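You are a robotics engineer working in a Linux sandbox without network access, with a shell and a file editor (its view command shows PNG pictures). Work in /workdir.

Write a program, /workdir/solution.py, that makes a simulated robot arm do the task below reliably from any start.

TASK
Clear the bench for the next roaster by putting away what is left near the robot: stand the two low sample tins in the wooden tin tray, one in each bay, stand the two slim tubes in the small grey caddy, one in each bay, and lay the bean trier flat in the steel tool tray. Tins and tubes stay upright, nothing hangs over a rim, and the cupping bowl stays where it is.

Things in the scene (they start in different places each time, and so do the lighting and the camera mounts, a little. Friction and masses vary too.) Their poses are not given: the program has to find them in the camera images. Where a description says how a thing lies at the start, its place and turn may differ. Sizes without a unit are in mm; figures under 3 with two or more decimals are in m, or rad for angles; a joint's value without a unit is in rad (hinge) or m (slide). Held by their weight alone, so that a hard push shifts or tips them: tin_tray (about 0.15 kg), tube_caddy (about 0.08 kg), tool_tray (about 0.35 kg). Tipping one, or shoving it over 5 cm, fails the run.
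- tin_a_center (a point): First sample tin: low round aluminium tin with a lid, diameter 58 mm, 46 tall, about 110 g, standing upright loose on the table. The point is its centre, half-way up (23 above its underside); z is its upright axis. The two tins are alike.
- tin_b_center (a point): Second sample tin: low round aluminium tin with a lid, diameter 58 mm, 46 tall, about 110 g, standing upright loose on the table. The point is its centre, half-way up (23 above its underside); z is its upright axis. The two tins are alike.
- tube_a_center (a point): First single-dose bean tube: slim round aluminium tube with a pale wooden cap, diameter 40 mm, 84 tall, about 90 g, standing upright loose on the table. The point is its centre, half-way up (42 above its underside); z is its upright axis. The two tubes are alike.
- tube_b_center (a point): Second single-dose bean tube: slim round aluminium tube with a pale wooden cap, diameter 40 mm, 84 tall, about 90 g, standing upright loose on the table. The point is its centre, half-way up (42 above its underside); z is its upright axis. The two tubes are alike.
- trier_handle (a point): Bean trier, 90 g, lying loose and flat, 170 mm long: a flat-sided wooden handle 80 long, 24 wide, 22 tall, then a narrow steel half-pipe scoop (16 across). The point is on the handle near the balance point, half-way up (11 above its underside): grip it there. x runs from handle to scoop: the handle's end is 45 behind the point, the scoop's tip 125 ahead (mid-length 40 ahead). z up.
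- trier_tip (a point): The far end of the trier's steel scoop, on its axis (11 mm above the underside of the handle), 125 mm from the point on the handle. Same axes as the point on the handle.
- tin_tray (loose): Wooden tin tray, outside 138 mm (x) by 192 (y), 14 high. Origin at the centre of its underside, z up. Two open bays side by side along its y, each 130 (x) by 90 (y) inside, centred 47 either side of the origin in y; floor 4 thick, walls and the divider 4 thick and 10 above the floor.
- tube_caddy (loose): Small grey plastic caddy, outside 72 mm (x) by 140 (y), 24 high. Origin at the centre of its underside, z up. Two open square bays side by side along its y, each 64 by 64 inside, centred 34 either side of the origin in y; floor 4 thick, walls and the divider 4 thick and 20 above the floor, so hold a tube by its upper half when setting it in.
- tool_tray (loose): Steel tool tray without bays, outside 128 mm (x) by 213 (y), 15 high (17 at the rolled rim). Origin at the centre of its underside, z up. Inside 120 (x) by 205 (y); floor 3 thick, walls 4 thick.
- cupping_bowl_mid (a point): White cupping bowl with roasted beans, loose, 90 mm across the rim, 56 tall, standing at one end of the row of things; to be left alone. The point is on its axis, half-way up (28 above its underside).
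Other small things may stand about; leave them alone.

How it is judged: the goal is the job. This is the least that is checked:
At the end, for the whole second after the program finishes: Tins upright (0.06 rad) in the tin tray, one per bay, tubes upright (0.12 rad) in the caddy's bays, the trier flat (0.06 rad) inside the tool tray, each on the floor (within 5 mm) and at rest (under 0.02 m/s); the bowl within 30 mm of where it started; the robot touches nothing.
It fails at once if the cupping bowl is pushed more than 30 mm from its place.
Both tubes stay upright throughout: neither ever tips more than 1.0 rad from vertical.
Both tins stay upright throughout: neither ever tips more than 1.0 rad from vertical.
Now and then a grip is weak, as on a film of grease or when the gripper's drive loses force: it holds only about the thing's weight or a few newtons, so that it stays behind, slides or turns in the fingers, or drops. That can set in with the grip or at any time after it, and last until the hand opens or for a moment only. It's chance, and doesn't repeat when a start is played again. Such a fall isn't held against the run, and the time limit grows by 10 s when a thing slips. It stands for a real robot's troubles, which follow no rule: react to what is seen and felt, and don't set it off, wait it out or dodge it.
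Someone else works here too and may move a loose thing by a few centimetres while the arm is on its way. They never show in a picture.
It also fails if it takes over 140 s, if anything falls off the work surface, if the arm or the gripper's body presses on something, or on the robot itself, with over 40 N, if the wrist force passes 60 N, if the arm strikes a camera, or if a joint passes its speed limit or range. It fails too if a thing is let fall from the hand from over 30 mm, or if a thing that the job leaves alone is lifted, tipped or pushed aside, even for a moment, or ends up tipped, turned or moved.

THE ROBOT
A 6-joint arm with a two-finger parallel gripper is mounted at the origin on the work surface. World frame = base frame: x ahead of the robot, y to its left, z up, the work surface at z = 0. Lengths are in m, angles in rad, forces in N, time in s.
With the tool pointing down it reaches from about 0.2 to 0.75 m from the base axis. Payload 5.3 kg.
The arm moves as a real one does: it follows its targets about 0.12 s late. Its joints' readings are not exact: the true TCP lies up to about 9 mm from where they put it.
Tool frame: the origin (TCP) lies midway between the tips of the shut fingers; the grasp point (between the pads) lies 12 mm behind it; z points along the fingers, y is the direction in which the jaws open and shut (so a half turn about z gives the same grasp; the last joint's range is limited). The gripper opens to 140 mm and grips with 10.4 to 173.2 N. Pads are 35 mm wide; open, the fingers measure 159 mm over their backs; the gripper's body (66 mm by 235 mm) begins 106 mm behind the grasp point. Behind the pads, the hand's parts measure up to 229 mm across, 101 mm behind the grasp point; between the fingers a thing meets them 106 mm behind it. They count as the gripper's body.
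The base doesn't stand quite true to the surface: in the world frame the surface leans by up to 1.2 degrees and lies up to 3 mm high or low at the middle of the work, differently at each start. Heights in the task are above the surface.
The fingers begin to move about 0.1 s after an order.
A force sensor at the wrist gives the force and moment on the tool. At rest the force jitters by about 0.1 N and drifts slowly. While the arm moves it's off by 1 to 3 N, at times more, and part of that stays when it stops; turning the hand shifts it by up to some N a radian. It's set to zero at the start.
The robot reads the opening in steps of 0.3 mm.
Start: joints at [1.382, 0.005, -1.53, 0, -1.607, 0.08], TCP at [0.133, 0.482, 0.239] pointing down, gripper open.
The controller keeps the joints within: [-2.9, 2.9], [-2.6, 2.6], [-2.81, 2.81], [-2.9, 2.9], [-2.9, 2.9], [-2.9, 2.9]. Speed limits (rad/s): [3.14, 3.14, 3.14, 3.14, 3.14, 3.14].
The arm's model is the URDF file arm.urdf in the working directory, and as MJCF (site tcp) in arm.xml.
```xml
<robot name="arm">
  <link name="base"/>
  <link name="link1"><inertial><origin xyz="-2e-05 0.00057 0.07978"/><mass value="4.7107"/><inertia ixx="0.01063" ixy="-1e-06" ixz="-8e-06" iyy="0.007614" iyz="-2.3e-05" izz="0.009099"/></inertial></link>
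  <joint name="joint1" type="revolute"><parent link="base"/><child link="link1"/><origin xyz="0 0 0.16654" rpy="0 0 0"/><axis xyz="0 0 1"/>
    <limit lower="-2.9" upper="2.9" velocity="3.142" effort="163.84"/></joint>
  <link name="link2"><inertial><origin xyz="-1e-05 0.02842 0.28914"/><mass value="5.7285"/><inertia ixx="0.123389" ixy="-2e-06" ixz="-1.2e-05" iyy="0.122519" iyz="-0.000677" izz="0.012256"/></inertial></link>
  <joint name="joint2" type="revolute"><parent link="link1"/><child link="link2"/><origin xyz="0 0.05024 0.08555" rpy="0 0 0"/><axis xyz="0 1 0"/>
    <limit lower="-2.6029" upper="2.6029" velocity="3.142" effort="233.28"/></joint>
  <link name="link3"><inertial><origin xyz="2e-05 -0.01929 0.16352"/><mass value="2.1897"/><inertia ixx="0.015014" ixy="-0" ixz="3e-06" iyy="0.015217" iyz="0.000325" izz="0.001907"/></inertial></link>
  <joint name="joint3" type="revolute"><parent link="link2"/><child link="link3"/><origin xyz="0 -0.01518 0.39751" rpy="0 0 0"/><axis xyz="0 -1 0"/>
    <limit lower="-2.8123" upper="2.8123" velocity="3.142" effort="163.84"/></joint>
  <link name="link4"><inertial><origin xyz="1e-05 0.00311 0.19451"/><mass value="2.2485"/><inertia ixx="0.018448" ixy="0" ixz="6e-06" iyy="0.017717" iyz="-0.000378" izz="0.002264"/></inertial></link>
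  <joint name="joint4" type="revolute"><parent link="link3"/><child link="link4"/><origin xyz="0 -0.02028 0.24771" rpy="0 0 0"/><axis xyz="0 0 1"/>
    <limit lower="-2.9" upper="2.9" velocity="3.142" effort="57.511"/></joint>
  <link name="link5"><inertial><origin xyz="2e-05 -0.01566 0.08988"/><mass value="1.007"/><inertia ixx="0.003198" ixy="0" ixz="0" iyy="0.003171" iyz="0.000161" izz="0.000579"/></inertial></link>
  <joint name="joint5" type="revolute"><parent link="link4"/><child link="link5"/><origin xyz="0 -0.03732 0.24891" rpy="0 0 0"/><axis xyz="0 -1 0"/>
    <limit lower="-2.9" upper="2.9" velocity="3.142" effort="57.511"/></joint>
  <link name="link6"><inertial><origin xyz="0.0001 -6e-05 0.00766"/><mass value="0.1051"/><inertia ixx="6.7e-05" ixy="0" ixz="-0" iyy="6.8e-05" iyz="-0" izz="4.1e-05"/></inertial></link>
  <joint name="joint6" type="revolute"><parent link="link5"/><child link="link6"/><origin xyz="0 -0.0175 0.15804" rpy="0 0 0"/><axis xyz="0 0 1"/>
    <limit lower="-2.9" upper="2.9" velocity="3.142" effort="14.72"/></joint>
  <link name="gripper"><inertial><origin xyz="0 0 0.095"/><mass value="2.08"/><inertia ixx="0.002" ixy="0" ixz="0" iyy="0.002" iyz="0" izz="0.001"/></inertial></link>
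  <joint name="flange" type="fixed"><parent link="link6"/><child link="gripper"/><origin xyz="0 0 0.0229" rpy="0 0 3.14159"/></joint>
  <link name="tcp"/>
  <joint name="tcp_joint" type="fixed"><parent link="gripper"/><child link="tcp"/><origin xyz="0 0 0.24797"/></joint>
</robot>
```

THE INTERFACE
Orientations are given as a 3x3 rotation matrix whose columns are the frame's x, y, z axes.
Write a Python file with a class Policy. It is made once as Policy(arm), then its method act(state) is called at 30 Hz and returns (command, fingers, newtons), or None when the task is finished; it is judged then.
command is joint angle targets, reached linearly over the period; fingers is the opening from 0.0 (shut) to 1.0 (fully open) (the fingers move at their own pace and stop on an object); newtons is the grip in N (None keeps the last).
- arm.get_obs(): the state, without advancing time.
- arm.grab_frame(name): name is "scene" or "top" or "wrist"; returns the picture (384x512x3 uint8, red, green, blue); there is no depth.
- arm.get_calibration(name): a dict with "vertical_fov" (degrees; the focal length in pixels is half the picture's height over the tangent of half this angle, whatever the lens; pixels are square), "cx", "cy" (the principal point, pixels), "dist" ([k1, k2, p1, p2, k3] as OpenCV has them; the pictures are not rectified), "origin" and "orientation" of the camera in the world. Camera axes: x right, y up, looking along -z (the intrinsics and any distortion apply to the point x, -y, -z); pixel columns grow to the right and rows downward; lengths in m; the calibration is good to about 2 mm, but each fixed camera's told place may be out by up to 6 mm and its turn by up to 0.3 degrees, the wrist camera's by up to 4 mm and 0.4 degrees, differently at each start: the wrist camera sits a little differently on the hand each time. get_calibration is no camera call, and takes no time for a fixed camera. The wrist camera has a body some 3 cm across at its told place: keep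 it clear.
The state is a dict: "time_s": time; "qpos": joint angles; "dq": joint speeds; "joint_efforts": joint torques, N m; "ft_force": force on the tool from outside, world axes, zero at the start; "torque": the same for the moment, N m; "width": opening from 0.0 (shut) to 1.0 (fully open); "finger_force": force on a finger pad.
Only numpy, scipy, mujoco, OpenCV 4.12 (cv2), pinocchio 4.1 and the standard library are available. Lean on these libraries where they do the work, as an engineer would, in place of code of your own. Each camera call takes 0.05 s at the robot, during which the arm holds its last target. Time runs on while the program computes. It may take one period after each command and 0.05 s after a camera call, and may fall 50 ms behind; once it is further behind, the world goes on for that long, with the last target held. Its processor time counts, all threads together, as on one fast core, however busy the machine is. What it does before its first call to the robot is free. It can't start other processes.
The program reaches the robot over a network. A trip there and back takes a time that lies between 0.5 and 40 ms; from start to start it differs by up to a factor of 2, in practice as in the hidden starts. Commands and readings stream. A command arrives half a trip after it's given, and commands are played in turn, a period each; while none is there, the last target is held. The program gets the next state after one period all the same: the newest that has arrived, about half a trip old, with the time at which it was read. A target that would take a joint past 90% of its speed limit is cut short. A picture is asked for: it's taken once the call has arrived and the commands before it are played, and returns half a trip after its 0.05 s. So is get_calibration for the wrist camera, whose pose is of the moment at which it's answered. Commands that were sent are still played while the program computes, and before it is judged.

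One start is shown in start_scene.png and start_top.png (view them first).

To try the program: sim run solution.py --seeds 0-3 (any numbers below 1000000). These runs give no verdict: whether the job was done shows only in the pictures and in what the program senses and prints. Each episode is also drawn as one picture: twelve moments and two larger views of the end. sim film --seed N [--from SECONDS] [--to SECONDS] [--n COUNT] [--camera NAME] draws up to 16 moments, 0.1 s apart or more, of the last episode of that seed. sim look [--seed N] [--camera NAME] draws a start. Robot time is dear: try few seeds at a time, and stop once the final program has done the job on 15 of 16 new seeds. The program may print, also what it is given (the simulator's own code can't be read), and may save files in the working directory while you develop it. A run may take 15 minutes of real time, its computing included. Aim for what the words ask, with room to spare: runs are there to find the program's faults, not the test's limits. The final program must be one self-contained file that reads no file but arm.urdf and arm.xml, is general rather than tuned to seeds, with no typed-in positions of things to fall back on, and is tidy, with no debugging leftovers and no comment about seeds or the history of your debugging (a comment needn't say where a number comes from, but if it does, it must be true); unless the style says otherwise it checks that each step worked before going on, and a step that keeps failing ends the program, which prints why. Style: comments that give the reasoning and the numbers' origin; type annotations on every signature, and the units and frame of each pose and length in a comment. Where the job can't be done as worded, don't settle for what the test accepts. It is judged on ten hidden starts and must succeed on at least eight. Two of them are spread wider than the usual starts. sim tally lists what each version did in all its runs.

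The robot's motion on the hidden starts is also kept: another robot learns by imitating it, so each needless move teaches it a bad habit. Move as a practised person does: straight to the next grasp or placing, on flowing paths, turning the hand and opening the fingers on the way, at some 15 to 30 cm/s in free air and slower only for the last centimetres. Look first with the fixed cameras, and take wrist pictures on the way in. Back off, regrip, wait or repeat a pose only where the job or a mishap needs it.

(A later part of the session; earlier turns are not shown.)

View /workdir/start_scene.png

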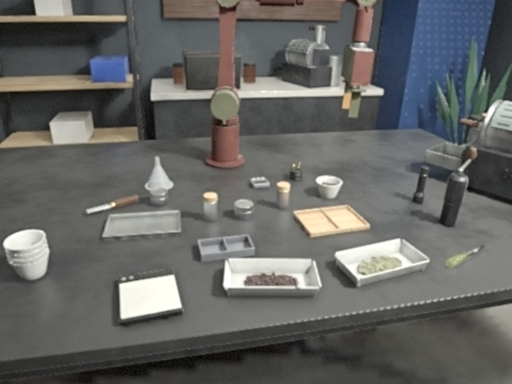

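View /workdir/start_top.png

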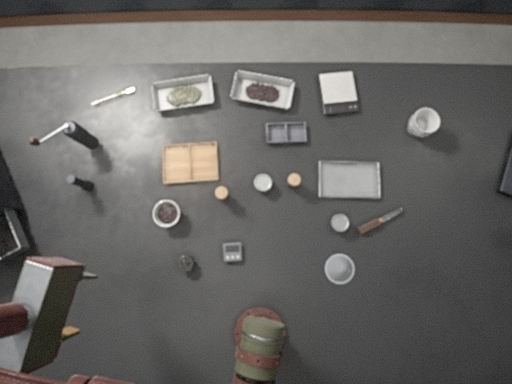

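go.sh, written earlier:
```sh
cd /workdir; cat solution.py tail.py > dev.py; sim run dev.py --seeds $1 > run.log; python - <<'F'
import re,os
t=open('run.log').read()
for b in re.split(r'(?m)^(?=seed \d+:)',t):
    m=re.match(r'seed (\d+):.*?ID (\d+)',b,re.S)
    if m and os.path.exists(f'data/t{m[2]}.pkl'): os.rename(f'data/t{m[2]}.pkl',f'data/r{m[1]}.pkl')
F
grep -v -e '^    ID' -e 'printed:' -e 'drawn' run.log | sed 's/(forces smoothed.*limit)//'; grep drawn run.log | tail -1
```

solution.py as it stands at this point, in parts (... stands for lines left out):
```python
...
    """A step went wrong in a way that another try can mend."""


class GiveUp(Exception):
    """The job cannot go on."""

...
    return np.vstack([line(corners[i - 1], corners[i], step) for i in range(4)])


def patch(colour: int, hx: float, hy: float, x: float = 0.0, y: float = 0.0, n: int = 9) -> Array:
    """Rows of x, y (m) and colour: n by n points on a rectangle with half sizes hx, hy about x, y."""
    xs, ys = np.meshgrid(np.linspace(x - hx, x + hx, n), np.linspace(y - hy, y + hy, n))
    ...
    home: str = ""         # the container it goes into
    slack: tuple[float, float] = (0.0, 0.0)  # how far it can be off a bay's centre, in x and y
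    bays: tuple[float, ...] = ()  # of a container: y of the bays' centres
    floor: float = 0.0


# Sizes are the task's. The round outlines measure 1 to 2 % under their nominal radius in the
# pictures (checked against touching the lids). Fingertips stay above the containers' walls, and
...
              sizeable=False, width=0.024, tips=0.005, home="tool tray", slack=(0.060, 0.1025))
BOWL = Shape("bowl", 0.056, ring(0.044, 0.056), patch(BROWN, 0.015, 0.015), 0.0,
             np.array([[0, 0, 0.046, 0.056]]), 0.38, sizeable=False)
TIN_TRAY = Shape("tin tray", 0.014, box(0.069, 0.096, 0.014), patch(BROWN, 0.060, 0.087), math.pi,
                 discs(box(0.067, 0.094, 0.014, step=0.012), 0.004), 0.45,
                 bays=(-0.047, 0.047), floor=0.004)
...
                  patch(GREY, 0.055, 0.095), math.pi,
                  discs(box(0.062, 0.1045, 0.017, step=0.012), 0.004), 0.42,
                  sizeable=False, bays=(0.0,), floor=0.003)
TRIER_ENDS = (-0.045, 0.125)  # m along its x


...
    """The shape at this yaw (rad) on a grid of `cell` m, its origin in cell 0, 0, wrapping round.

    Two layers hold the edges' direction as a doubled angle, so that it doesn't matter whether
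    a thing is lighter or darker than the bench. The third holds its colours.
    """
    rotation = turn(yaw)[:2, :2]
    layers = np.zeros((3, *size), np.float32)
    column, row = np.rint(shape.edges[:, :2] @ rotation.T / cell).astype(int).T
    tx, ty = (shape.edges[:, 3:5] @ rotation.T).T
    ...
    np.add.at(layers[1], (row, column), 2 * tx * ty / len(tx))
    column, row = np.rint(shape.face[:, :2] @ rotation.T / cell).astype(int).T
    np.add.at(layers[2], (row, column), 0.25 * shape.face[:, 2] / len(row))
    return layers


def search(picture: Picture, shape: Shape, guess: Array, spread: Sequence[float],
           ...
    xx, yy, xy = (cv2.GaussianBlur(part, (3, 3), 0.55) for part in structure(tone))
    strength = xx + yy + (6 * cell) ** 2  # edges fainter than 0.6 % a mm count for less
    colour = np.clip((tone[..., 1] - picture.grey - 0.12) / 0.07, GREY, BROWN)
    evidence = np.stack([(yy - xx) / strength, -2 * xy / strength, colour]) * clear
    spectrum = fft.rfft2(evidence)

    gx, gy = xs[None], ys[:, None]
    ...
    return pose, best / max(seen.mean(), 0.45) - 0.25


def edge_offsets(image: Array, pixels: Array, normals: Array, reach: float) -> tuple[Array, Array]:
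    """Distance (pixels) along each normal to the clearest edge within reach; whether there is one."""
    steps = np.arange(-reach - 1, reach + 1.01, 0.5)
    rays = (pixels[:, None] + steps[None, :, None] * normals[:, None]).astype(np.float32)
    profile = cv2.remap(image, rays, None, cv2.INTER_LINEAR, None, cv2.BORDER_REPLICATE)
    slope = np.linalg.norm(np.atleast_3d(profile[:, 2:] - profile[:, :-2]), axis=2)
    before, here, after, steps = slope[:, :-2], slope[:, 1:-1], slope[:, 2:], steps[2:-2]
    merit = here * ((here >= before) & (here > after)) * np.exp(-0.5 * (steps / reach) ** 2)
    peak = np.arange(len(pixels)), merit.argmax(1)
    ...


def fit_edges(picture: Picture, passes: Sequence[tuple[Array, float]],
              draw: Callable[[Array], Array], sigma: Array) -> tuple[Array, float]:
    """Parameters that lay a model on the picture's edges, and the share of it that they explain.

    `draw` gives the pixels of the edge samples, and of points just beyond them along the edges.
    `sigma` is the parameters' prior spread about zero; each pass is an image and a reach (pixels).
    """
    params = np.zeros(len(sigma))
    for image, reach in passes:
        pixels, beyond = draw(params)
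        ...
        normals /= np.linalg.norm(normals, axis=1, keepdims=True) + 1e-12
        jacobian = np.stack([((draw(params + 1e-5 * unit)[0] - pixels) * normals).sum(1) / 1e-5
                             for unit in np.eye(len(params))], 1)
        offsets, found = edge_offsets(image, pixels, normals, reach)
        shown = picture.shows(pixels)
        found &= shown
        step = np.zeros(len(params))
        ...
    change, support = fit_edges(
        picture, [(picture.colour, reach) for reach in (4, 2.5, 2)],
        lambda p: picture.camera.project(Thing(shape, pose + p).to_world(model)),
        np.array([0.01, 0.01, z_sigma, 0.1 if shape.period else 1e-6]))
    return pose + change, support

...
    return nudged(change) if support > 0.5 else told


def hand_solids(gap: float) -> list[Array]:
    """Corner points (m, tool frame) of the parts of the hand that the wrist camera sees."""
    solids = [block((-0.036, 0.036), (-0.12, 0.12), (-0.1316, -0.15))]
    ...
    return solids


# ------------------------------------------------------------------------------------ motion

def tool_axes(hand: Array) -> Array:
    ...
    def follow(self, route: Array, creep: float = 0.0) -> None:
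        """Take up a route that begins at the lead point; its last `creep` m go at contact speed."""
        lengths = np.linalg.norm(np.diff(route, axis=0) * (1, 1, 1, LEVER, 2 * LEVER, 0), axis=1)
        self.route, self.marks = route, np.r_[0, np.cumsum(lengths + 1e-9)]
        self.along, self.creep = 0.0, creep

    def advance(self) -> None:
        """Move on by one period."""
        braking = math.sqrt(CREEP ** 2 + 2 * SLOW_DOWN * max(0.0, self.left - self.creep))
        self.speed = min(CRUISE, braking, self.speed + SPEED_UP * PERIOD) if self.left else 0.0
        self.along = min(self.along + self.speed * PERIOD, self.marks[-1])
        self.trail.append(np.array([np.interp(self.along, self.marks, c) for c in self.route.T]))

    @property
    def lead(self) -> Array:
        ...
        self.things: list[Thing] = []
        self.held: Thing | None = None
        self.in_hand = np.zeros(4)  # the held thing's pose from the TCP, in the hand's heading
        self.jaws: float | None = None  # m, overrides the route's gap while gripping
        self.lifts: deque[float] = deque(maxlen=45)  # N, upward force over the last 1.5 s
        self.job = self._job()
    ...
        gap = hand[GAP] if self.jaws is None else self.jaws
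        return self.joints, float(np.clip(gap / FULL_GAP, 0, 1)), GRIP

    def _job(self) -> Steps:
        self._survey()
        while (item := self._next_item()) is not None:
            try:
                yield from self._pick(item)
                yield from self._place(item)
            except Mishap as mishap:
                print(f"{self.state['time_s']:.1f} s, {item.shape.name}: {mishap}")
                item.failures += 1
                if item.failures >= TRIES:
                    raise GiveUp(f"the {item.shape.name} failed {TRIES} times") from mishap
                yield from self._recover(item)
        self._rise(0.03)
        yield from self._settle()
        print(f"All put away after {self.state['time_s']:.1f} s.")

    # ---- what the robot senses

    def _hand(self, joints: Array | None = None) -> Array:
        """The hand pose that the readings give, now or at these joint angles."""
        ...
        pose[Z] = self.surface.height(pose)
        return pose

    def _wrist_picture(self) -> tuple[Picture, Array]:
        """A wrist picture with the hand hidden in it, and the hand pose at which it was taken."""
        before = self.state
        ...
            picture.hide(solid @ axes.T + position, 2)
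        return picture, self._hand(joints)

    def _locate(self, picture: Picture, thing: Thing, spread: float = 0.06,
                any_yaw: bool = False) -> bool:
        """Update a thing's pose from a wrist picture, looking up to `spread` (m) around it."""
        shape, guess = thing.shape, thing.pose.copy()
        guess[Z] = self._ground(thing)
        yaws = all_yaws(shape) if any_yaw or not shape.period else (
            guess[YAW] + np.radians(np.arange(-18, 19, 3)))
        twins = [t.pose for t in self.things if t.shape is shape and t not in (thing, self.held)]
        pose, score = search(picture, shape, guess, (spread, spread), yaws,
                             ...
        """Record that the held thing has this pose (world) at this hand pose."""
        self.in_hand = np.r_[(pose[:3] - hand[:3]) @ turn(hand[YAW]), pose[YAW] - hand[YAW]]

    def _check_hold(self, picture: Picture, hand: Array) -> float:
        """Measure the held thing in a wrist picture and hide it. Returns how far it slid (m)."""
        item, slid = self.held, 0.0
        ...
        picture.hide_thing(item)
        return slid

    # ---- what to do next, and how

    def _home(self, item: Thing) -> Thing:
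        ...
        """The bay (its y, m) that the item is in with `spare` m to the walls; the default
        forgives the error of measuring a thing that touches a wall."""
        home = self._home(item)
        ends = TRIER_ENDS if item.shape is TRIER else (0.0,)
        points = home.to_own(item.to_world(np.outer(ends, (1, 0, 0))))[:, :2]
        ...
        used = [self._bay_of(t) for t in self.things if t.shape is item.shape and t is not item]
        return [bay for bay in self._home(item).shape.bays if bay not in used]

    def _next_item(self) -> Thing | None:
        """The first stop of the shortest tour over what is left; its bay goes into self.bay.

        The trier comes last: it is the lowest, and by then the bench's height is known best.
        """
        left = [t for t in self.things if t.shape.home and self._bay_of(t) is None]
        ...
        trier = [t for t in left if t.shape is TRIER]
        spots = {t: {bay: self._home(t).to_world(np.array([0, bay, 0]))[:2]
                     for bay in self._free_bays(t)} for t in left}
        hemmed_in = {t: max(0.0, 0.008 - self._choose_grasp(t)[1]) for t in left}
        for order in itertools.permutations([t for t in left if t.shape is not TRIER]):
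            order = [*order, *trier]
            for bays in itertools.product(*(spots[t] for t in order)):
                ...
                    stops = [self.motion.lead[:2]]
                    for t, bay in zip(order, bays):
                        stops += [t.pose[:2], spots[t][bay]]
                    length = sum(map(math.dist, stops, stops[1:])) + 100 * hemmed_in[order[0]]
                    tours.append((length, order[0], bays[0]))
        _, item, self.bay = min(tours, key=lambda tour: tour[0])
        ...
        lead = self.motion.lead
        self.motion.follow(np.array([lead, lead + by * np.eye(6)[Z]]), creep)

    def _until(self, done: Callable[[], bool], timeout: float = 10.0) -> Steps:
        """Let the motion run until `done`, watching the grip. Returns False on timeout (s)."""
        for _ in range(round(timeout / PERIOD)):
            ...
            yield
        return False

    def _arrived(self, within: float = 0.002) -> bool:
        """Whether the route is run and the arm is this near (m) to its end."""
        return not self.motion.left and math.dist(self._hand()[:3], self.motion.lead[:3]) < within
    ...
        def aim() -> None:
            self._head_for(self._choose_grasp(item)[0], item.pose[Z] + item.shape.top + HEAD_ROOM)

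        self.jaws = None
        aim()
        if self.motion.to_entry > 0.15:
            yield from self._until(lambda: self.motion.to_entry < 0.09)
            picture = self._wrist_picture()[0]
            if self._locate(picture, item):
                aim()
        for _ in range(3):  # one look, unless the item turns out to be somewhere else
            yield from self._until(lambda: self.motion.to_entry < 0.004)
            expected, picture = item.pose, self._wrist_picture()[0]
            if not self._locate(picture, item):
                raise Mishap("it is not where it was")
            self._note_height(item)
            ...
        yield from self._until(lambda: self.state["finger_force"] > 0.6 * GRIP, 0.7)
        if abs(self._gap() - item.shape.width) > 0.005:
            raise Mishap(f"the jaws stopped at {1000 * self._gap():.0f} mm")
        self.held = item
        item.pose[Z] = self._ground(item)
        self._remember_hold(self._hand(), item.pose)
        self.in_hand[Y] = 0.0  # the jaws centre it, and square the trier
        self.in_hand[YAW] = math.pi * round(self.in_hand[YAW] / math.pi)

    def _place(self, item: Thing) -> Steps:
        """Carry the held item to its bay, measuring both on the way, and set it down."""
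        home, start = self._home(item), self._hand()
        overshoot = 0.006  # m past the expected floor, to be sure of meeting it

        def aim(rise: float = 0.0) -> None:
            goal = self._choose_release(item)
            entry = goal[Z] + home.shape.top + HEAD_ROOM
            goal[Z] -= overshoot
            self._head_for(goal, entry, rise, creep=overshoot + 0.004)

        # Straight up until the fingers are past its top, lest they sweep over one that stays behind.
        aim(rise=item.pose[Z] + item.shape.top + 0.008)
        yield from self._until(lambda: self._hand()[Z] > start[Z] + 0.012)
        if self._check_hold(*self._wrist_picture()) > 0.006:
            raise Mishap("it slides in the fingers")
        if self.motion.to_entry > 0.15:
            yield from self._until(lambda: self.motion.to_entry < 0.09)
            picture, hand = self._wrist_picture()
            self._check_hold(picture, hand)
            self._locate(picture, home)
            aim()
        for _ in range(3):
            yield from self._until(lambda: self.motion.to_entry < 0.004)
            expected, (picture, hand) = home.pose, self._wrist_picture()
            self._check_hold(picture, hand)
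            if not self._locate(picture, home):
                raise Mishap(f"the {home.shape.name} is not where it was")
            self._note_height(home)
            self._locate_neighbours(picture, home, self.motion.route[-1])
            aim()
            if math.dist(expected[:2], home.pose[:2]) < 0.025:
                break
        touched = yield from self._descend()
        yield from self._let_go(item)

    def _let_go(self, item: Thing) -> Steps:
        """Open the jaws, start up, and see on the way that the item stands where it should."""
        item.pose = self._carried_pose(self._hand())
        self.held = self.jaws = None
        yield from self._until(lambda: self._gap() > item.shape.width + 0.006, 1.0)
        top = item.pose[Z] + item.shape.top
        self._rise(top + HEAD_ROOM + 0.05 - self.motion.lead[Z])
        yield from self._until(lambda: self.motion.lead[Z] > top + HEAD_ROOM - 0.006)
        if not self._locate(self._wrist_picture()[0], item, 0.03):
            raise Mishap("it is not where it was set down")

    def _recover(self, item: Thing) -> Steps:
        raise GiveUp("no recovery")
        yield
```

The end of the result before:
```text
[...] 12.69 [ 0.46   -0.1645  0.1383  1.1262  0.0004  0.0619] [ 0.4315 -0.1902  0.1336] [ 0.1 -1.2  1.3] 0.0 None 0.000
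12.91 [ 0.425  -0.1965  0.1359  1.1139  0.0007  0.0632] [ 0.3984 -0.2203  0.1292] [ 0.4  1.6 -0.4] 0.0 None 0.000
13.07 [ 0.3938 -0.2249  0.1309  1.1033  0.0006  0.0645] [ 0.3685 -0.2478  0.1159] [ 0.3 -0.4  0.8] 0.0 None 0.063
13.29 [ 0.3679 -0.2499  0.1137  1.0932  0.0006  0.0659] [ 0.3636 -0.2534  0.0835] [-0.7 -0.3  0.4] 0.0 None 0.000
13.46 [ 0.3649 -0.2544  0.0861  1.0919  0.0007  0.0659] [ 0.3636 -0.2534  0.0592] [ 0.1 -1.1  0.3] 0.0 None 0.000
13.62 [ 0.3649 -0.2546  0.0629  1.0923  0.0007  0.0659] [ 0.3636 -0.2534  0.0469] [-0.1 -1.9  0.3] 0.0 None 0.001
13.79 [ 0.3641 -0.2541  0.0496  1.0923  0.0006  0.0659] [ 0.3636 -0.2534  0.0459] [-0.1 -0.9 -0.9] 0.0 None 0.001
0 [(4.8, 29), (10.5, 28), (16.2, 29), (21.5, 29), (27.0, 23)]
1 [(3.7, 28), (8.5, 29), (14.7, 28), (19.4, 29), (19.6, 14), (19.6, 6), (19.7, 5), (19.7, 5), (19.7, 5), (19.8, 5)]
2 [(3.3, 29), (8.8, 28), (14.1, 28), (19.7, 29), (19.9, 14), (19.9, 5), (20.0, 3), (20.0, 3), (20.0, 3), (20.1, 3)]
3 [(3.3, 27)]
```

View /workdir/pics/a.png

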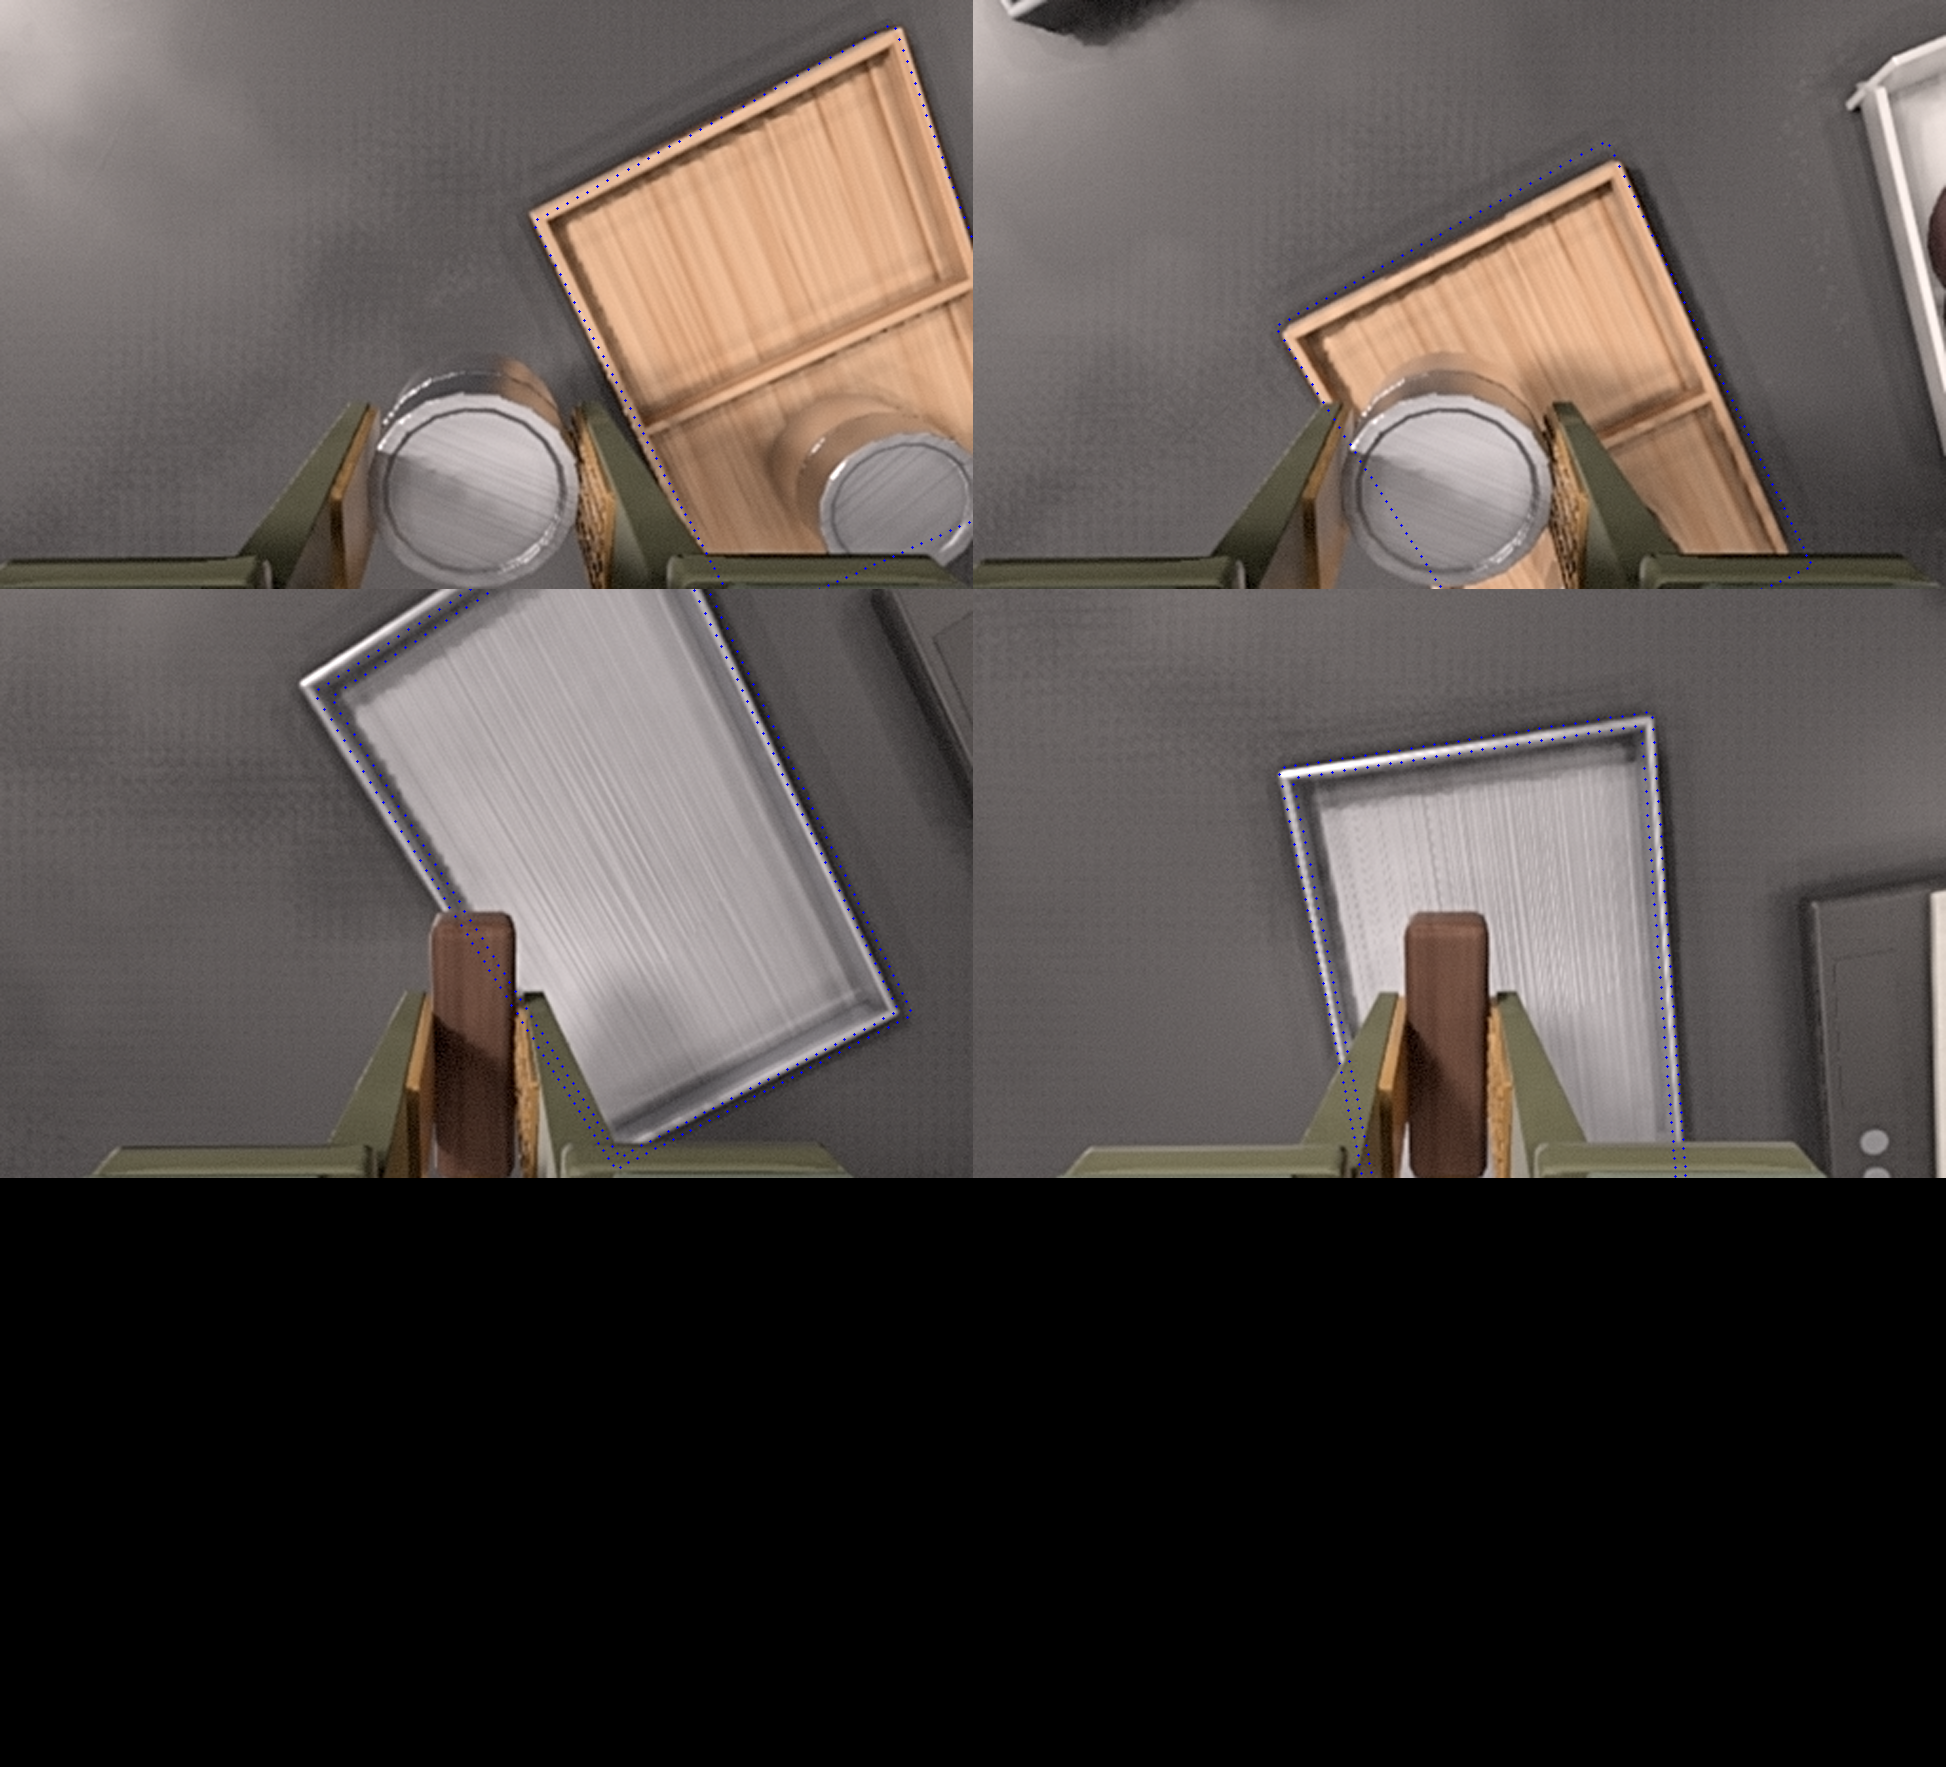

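```bash
cd /workdir; cat > ed.py <<'E'
s=open('/workdir/solution.py').read()
def R(a,b):
    global s
    assert s.count(a)==1,(s.count(a),a)
    s=s.replace(a,b)
def B(a,z,b):
    "replace from a up to (not including) z"
    global s
    assert s.count(a)==1,(s.count(a),a)
    i=s.index(a); j=s.index(z,i) if z else len(s); s=s[:i]+b+s[j:]
def W(): open('/workdir/solution.py','w').write(s)
E
python - <<'E'
from ed import *
R('''def patch(colour''','''def walls(hx: float, hy: float, z: float, divided: bool) -> Array:
    """Edge samples along the middle of a container's rim, which is 4 mm wide; hx, hy (m) are its
    outer half sizes."""
    divider = [line((0.004 - hx, 0, z), (hx - 0.004, 0, z))] if divided else []
    return np.vstack([box(hx - 0.002, hy - 0.002, z), *divider])


def both_sides(rim: Array, half: float) -> Array:
    """The edges `half` m to either side of a rim's middle, each with the rim on its left."""
    outwards = np.zeros_like(rim)
    outwards[:, :2] = rim[:, [4, 3]] * (half, -half)
    return np.vstack([rim + outwards, (rim - outwards) * (1, 1, 1, -1, -1, -1)])


def patch(colour''')
R('''    floor: float = 0.0

''','''    floor: float = 0.0     # of a container: the floor's thickness
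    rim: Array = np.zeros((0, 6))  # of a container: the middle of its rim, as edge samples


def container(name: str, size: tuple[float, float, float], floor: float, bays: tuple[float, ...],
              colour: int, flat_rim: bool = True) -> Shape:
    """The shape of an open box with this outer size (m)."""
    hx, hy, top = size[X] / 2, size[Y] / 2, size[Z]
    rim = walls(hx, hy, top, len(bays) > 1)
    return Shape(name, top, both_sides(rim, 0.002 if flat_rim else 0.0016),
                 patch(colour, hx - 0.008, hy - 0.008), math.pi, discs(rim[::3], 0.004), 0.42,
                 sizeable=flat_rim, bays=bays, floor=floor, rim=rim)

''')
B('TIN_TRAY = Shape(','TRIER_ENDS','''TIN_TRAY = container("tin tray", (0.138, 0.192, 0.014), 0.004, (-0.047, 0.047), BROWN)
CADDY = container("caddy", (0.072, 0.140, 0.024), 0.004, (-0.034, 0.034), GREY)
TOOL_TRAY = container("tool tray", (0.128, 0.213, 0.016), 0.003, (0.0,), GREY, flat_rim=False)
''')
R("The third holds its colours.","The third holds its colours, the fourth its rim.")
R("np.zeros((3, *size), np.float32)","np.zeros((4, *size), np.float32)")
R('''    return layers
''','''    column, row = np.rint(shape.rim[:, :2] @ rotation.T / cell).astype(int).T
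    np.add.at(layers[3], (row, column), 0.4 / max(len(row), 1))
    return layers
''')
R('''    evidence = np.stack([(yy - xx) / strength, -2 * xy / strength, colour]) * clear
''','''    # A rim is lighter than the shade on either side, which tells it from the shadows' edges.
    ridge = np.clip((tone[..., 0] - cv2.GaussianBlur(tone[..., 0], (0, 0), 0.004 / cell)) / 0.2, -1, 1)
    evidence = np.stack([(yy - xx) / strength, -2 * xy / strength, colour, ridge]) * clear
''')
R('''def edge_offsets(image: Array, pixels: Array, normals: Array, reach: float) -> tuple[Array, Array]:
    """Distance (pixels) along each normal to the clearest edge within reach; whether there is one."""
''','''def edge_offsets(image: Array, pixels: Array, normals: Array, reach: float,
                 rising: bool) -> tuple[Array, Array]:
    """Distance (pixels) along each normal to the clearest edge within reach; whether there is one.

    With `rising`, edges that get lighter along the normal are preferred.
    """
''')
R('''    slope = np.linalg.norm(np.atleast_3d(profile[:, 2:] - profile[:, :-2]), axis=2)
''','''    change = np.atleast_3d(profile[:, 2:] - profile[:, :-2])
    slope = np.linalg.norm(change, axis=2)
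    if rising:
        slope *= np.where(change.sum(2) > 0, 1, 0.2)
''')
R("draw: Callable[[Array], Array], sigma: Array) -> tuple[Array, float]:","draw: Callable[[Array], Array], sigma: Array,\n              light_left: bool = False) -> tuple[Array, float]:")
R("each pass is an image and a reach (pixels).\n","each pass is an image and a reach (pixels).\n    `light_left` says that the edges' left sides are the lighter ones.\n")
R("edge_offsets(image, pixels, normals, reach)\n","edge_offsets(image, pixels, normals, reach, light_left)\n")
R("0.1 if shape.period else 1e-6]))","0.1 if shape.period else 1e-6]), bool(shape.bays))")
B('def hand_solids','# ------------------------------------------------------------------------------------ motion','''def hand_solids(gap: float, beyond: float) -> list[Array]:
    """Corner points (m, tool frame) of the parts of the hand that the wrist camera sees.

    The first `beyond` m of the fingers are left out: they are behind what is being looked at.
    """
    solids = [block((-0.036, 0.036), (-0.12, 0.12), (-0.1316, -0.15))]
    for side in (-1, 1):
        face = side * gap / 2
        solids.append(block((-0.018, 0.018), (face, face + side * FINGER), (-beyond, -0.13)))
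        solids.append(block((-0.021, 0.021), (face, face + side * 0.05), (-0.093, -0.13)))
    return solids


''')
R('''        self.route, self.marks = route, np.r_[0, np.cumsum(lengths + 1e-9)]
        self.along, self.creep = 0.0, creep
''','''        self.route, self.marks = route, np.r_[0, np.cumsum(lengths + 1e-9)]
        self.along, self.creep = 0.0, creep
        # Only the part of the speed that points along the new route is kept.
        old, new = (self.trail[-1] - self.trail[-2])[:3], (self._at(0.02) - route[0])[:3]
        self.speed *= max(0.0, old @ new / (np.linalg.norm(old) * np.linalg.norm(new) + 1e-12))

    def _at(self, along: float) -> Array:
        """The hand pose this far (m) along the route."""
        return np.array([np.interp(along, self.marks, column) for column in self.route.T])
''')
R("np.array([np.interp(self.along, self.marks, c) for c in self.route.T])","self._at(self.along)")
R('''class GiveUp''','''class WeakGrip(Mishap):
    """The thing is still between the fingers, but not safely."""


class GiveUp''')
B('    def _wrist_picture','    def _locate(','''    def _wrist_picture(self, of: Thing) -> Picture:
        """A wrist picture with the hand hidden in it, as far as it can be in front of a thing.

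        A held thing is measured in it first and then hidden too.
        """
        before = self.state
        frame = self.arm.grab_frame("wrist")
        after = self.arm.get_obs()
        late = max(0.0, after["time_s"] - EXPOSURE - before["time_s"])
        joints = before["qpos"] + (after["qpos"] - before["qpos"]) * late / (late + EXPOSURE)
        position, axes = self.kinematics.forward(joints)
        picture = Picture(frame, self.mount.moved(position, axes))

        def hide_hand(beyond: float) -> None:
            for solid in hand_solids(self._gap(), max(0.0, beyond)):
                picture.hide(solid @ axes.T + position, 2)

        if self.held is not None:
            hide_hand(self.held.shape.top - self.held.shape.tips + 0.01)
            self._measure_hold(picture, self._hand(joints))
            picture.hide_thing(self.held)
        hide_hand(of.pose[Z] + of.shape.top - position[Z])
        return picture

''')
R("np.arange(-18, 19, 3)","np.arange(-14, 15, 2)")
B('    def _check_hold','    # ---- what to do next','''    def _measure_hold(self, picture: Picture, hand: Array) -> None:
        """Update where the held thing is in the fingers, and how far it has slid out of them."""
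        item = self.held
        item.pose = self._carried_pose(hand)
        shape, guess = item.shape, item.pose.copy()
        guess[Z] = hand[Z] - shape.tips
        # It slides along the fingers, so the search is mainly over its height.
        found = [search(picture, shape, guess - (0, 0, drop, 0), (0.005, 0.002), [guess[YAW]], 0.0015)
                 for drop in np.arange(0, shape.top - shape.tips, 0.006)]
        pose, score = max(found, key=lambda match: match[1])
        if score > 0.5 and shape.sizeable:
            item.pose = refine(picture, shape, pose, 0.006)[0]
            self.slid = guess[Z] - item.pose[Z]
            self._remember_hold(hand, item.pose)

''')
R("        self.jaws: float","        self.slid = 0.0  # m that it has slid along the fingers\n        self.jaws: float")
B('    def _job','    # ---- what the robot senses','''    def _job(self) -> Steps:
        self._survey()
        item = None
        while (item := self._next_item(item)) is not None:
            try:
                yield from self._pick(item)
                yield from self._place(item)
            except Mishap as mishap:
                print(f"{self.state['time_s']:.1f} s, {item.shape.name}: {mishap}")
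                item.failures += 1
                yield from self._recover(item)
                if item.failures >= TRIES and self._bay_of(item) is None:
                    raise GiveUp(f"the {item.shape.name} failed {TRIES} times") from mishap
        self._rise(0.03)
        yield from self._settle()
        print(f"All put away after {self.state['time_s']:.1f} s.")

''')
R('''    def _next_item(self) -> Thing | None:
        """The first stop of the shortest tour over what is left; its bay goes into self.bay.

''','''    def _next_item(self, last: Thing | None) -> Thing | None:
        """The first stop of the shortest tour over what is left; its bay goes into self.bay.

        The last item is taken again if it is not yet in its place.
''')
R("        hemmed_in = {t: max(0.0, 0.008 - self._choose_grasp(t)[1]) for t in left}\n","        # Worth a detour of 0.1 m: each mm by which the room for the fingers is under 8 mm.\n        handicap = {t: 100 * max(0.0, 0.008 - self._choose_grasp(t)[1]) - (t is last) for t in left}\n")
R("100 * hemmed_in[order[0]]","handicap[order[0]]")
B('    def _until(','    def _arrived','''    def _until(self, done: Callable[[], bool], timeout: float = 10.0, firm: bool = False) -> Steps:
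        """Let the motion run until `done` or the timeout (s), watching that the held thing stays,
        and with `firm` that the grip keeps its force."""
        for _ in range(round(timeout / PERIOD)):
            if self.held is not None and self._gap() < self.held.shape.width - 0.008:
                self.held.pose = self._carried_pose(self._hand())
                self.held = None
                raise Mishap("it slipped out of the fingers")
            if firm and self.state["finger_force"] < 0.6 * GRIP:
                raise WeakGrip("the grip has lost its force")
            if done():
                return
            yield

''')
R('''            picture = self._wrist_picture()[0]
            if self._locate(picture, item):
''','''            if self._locate(self._wrist_picture(item), item):
''')
R("item.pose, self._wrist_picture()[0]","item.pose, self._wrist_picture(item)")
R("        self.held = item\n","        self.held, self.slid = item, 0.0\n")
B('    def _place','','''    def _place(self, item: Thing) -> Steps:
        """Carry the held item to its bay, measuring both on the way, and set it down."""
        home, start = self._home(item), self._hand()

        def aim(rise: float = 0.0) -> None:
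            self._head_down_to(self._choose_release(item), home.shape.top + HEAD_ROOM, rise)

        # Straight up until the fingers are past its top, lest they sweep over one that stays behind.
        aim(rise=item.pose[Z] + item.shape.top + 0.008)
        yield from self._until(lambda: self._hand()[Z] > start[Z] + 0.012, firm=True)
        self._wrist_picture(home)
        if self.slid > 0.007:
            raise WeakGrip("it slides in the fingers")
        if self.motion.to_entry > 0.15:
            yield from self._until(lambda: self.motion.to_entry < 0.09, firm=True)
            self._locate(self._wrist_picture(home), home)
            aim()
        for _ in range(3):
            yield from self._until(lambda: self.motion.to_entry < 0.004)
            expected, picture = home.pose, self._wrist_picture(home)
            if not self._locate(picture, home):
                raise Mishap(f"the {home.shape.name} is not where it was")
            self._note_height(home)
            self._locate_neighbours(picture, home, self.motion.route[-1])
            aim()
            if math.dist(expected[:2], home.pose[:2]) < 0.025:
                break
        yield from self._descend()
        yield from self._let_go(item)
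        top = item.pose[Z] + item.shape.top
        self._rise(top + HEAD_ROOM + 0.05 - self.motion.lead[Z])
        yield from self._until(lambda: self.motion.lead[Z] > top + HEAD_ROOM - 0.006)
        if not self._locate(self._wrist_picture(item), item, 0.03):
            raise Mishap("it is not where it was set down")
        if self._bay_of(item) is None:
            raise Mishap("it is not in its bay")

    def _head_down_to(self, release: Array, drop: float, rise: float = 0.0) -> None:
        """Start towards a pose for letting go, with the last `drop` m straight down."""
        overshoot = 0.006  # m past the expected floor, to be sure of meeting it
        self._head_for(release - overshoot * np.eye(6)[Z], release[Z] + drop, rise, overshoot + 0.004)

    def _let_go(self, item: Thing) -> Steps:
        """Open the jaws until they are off the item."""
        item.pose = self._carried_pose(self._hand())
        self.held = self.jaws = None
        yield from self._until(lambda: self._gap() > item.shape.width + 0.006, 1.0)
        if self._gap() < item.shape.width + 0.003:
            raise GiveUp("the jaws do not open")

    # ---- mishaps

    def _free_spot(self, item: Thing) -> Array:
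        """The nearest hand pose (world) at which the held item stands clear on the bench."""
        here = self.motion.lead
        steps = np.arange(-0.16, 0.161, 0.01)
        hands = np.tile(here, (len(steps) ** 2, 1))
        hands[:, :2] += block(steps, steps, [0])[:, :2]
        hands[:, GAP] = item.shape.width + 0.014
        obstacles = self._obstacles(item)
        obstacles = obstacles[np.hypot(*(obstacles[:, :2] - here[:2]).T) < 0.32]
        blocked = lowest_flight(hands, obstacles, self._load()) > 0
        for tray in (t for t in self.things if t.shape.bays):
            blocked |= (abs(tray.to_own(hands[:, :3])[:, :2]) < tray.shape.edges[:, :2].max(0)).all(1)
        blocked |= abs(np.hypot(hands[:, X], hands[:, Y]) - 0.5) > 0.23  # keep well within reach
        ahead = here[:2] + 3 * (here - self.motion.trail[-2])[:2]  # where it can come to rest
        spot = hands[(np.hypot(*(hands[:, :2] - ahead).T) + blocked).argmin()]
        spot[Z] = self.surface.height(spot) - self.in_hand[Z]
        return spot

    def _set_down(self, item: Thing) -> Steps:
        """Put the held item down at once: back where it was if it has hardly left, else close by."""
        if math.dist(self._hand()[:2], self.gripped_at[:2]) < 0.012:
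            above = np.r_[self.gripped_at[:2], self._hand()[Z], self.gripped_at[YAW:]]
            self.motion.halt(above)
            self.motion.follow(np.array([above, self.gripped_at]), 0.003)
        else:
            self._head_down_to(self._free_spot(item), 0.012)
        yield from self._descend()
        yield from self._let_go(item)

    def _recover(self, item: Thing) -> Steps:
        """After a mishap, free the hand and find the item and its container again."""
        if self.held is not None:
            try:
                yield from self._set_down(item)
                if self._locate(self._wrist_picture(item), item, 0.02):
                    return
            except Mishap as mishap:
                print(f"{self.state['time_s']:.1f} s, {item.shape.name}: {mishap}")
        raise GiveUp("no recovery")
''')
R("        self.held, self.slid = item, 0.0\n","        self.held, self.slid, self.gripped_at = item, 0.0, self.motion.lead\n")
R('''        raise GiveUp("no recovery")
''','''        self.jaws = None
        for height, spread in ((item.shape.top + 0.04, 0.08), (0.2, 0.16)):
            view = self.motion.command
            view[:3] = *item.pose[:2], max(view[Z], self.surface.height(item.pose) + height)
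            view[GAP] = item.shape.width + 0.026
            self._head_for(view, view[Z])
            yield from self._settle()
            if self._locate(self._wrist_picture(item), item, spread, any_yaw=True):
                return
        raise GiveUp("no recovery")
''')
W()
E
bash go.sh 0-11
```

```text
seed 0: ran (31.83 s, 0.41 s of it while the program computed)
  peaks : {'wrist_N': 14.24, 'joint_speed': 0.53}
    All put away after 30.5 s.
    tube [-1. 34.  2.] -3.02; tube [ -1. -36.   3.] -3.02; tin [-0. 48.  2.] -3.03; tin [ -1. -47.   1.] -3.03; trier [  1. -38.   3.] 1.57; 
seed 1: ran (30.72 s, 0.4 s of it while the program computed)
  peaks : {'wrist_N': 13.65, 'joint_speed': 0.27}
    All put away after 29.4 s.
    tube [  1. -33.   4.] -0.01; tube [ 1. 33.  3.] -0.01; tin [ 0. 46.  1.] -0.11; tin [ -0. -48.   2.] -0.11; trier [ 0. 41.  3.] -1.55; 
seed 2: ran (35.01 s, 0.47 s of it while the program computed)
  peaks : {'wrist_N': 12.04, 'joint_speed': 0.32}; upsets: ['tin_a was moved 19 mm at 15.3 s']
    9.6 s, tube: the grip has lost its force
    All put away after 33.7 s.
    tube [ -3. -36.   6.] -3.06; tube [-1. 33.  2.] -3.06; tin [-2. 48.  1.] -3.04; tin [ -1. -48.   4.] -3.04; trier [ -0. -40.   3.] 1.57; 
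seed 3: ran (32.37 s, 0.47 s of it while the program computed)
  peaks : {'wrist_N': 16.92, 'joint_speed': 0.33}; upsets: ['tin_a was moved 25 mm at 7.1 s']
    19.6 s, tube: the grip has lost its force
    21.1 s, tube: the grip has lost its force
    All put away after 31.1 s.
    tube [ 2. 37.  3.] -0.01; tube [ -1. -35.   2.] -0.01; tin [  1. -47.   4.] -0.02; tin [-0. 47.  2.] -0.02; trier [ 1. 41.  3.] -1.57; 
seed 4: ran (35.28 s, 0.35 s of it while the program computed)
  peaks : {'wrist_N': 14.09, 'joint_speed': 0.23}
    15.1 s, tin: it slides in the fingers
    17.1 s, tin: it slides in the fingers
    All put away after 34.0 s.
    tube [  1. -36.   2.] 0.01; tube [-0. 34.  2.] 0.01; tin [ -5. -42.   1.] -3.04; tin [-1. 47.  3.] -3.04; trier [-1. 38.  3.] -1.57; 
seed 5: ran (32.84 s, 0.44 s of it while the program computed)
  peaks : {'wrist_N': 14.75, 'joint_speed': 0.53}
    19.4 s, tin: it is not where it was
    All put away after 31.5 s.
    tube [-4. 35.  4.] -3.08; tube [  1. -35.   3.] -3.08; tin [-0. 47.  1.] -3.09; tin [ -1. -47.   3.] -3.09; trier [-1. 30.  3.] -1.61; 
seed 6: ran (30.57 s, 0.33 s of it while the program computed)
  peaks : {'wrist_N': 14.83, 'joint_speed': 0.39}
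    All put away after 29.3 s.
    tube [ 1. 46.  2.] -0.08; tube [  0. -35.   3.] -0.08; tin [ -0. -47.   2.] -3.11; tin [ 1. 49.  1.] -3.11; trier [  1. -40.   3.] 1.57; 
seed 7: ran (33.06 s, 0.39 s of it while the program computed)
  peaks : {'wrist_N': 21.56, 'joint_speed': 0.3}
    14.6 s, tin: the grip has lost its force
    All put away after 31.8 s.
    tube [ 0. 37. -0.] -3.09; tube [ -0. -32.   2.] -3.09; tin [ -2. -48.   2.] -3.08; tin [-1. 47.  2.] -3.08; trier [  0. -39.   3.] 1.57; 
seed 8: ran (20.88 s, 0.66 s of it while the program computed)
  peaks : {'wrist_N': 12.34, 'joint_speed': 0.3}; upsets: ['tin_a was moved 16 mm at 2.7 s']
    6.2 s, tube: the caddy is not where it was
    9.0 s, tube: the caddy is not where it was
    11.8 s, tube: the caddy is not where it was
    14.6 s, tube: the caddy is not where it was
    17.8 s, tube: the caddy is not where it was
    Stopped at 19.5 s: the tube failed 5 times
    tube [ 201. -180.    0.] -3.08; tube [  -4. -113.   -1.] -3.08; tin [-121. -539.    0.] -0.08; tin [-134. -238.    0.] -0.08; trier [-213.  434.    0.] 1.18; 
seed 9: ran (32.99 s, 0.38 s of it while the program computed)
  peaks : {'wrist_N': 11.79, 'joint_speed': 0.53}; upsets: ['tin_a was moved 22 mm at 3.8 s']
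    All put away after 31.7 s.
    tube [ -0. -33.   2.] -3.04; tube [-3. 34.  3.] -3.04; tin [ 0. 47.  1.] -0.06; tin [  2. -45.   1.] -0.06; trier [  0. -39.   3.] 1.57; 
seed 10: ran (31.32 s, 0.4 s of it while the program computed)
  peaks : {'wrist_N': 14.44, 'joint_speed': 0.29}
    All put away after 30.0 s.
    tube [ -1. -34.   4.] -3.11; tube [ 1. 36.  2.] -3.11; tin [-1. 47.  3.] -3.06; tin [ -2. -50.   1.] -3.06; trier [  1. -37.   3.] 1.54; 
seed 11: ran (35.98 s, 0.39 s of it while the program computed)
  peaks : {'wrist_N': 15.62, 'joint_speed': 0.39}
    14.7 s, tin: it slides in the fingers
    16.9 s, tin: it slides in the fingers
    19.0 s, tin: it slides in the fingers
    All put away after 34.7 s.
    tube [-0. 36.  3.] 0.00; tube [  0. -35.   3.] 0.00; tin [ -0. -47.   4.] -3.02; tin [-5. 46.  4.] -3.02; trier [-0. 40.  3.] -1.57; 
12 run
seed 11 drawn, picture: /workdir/pics/film_46_11.png
```

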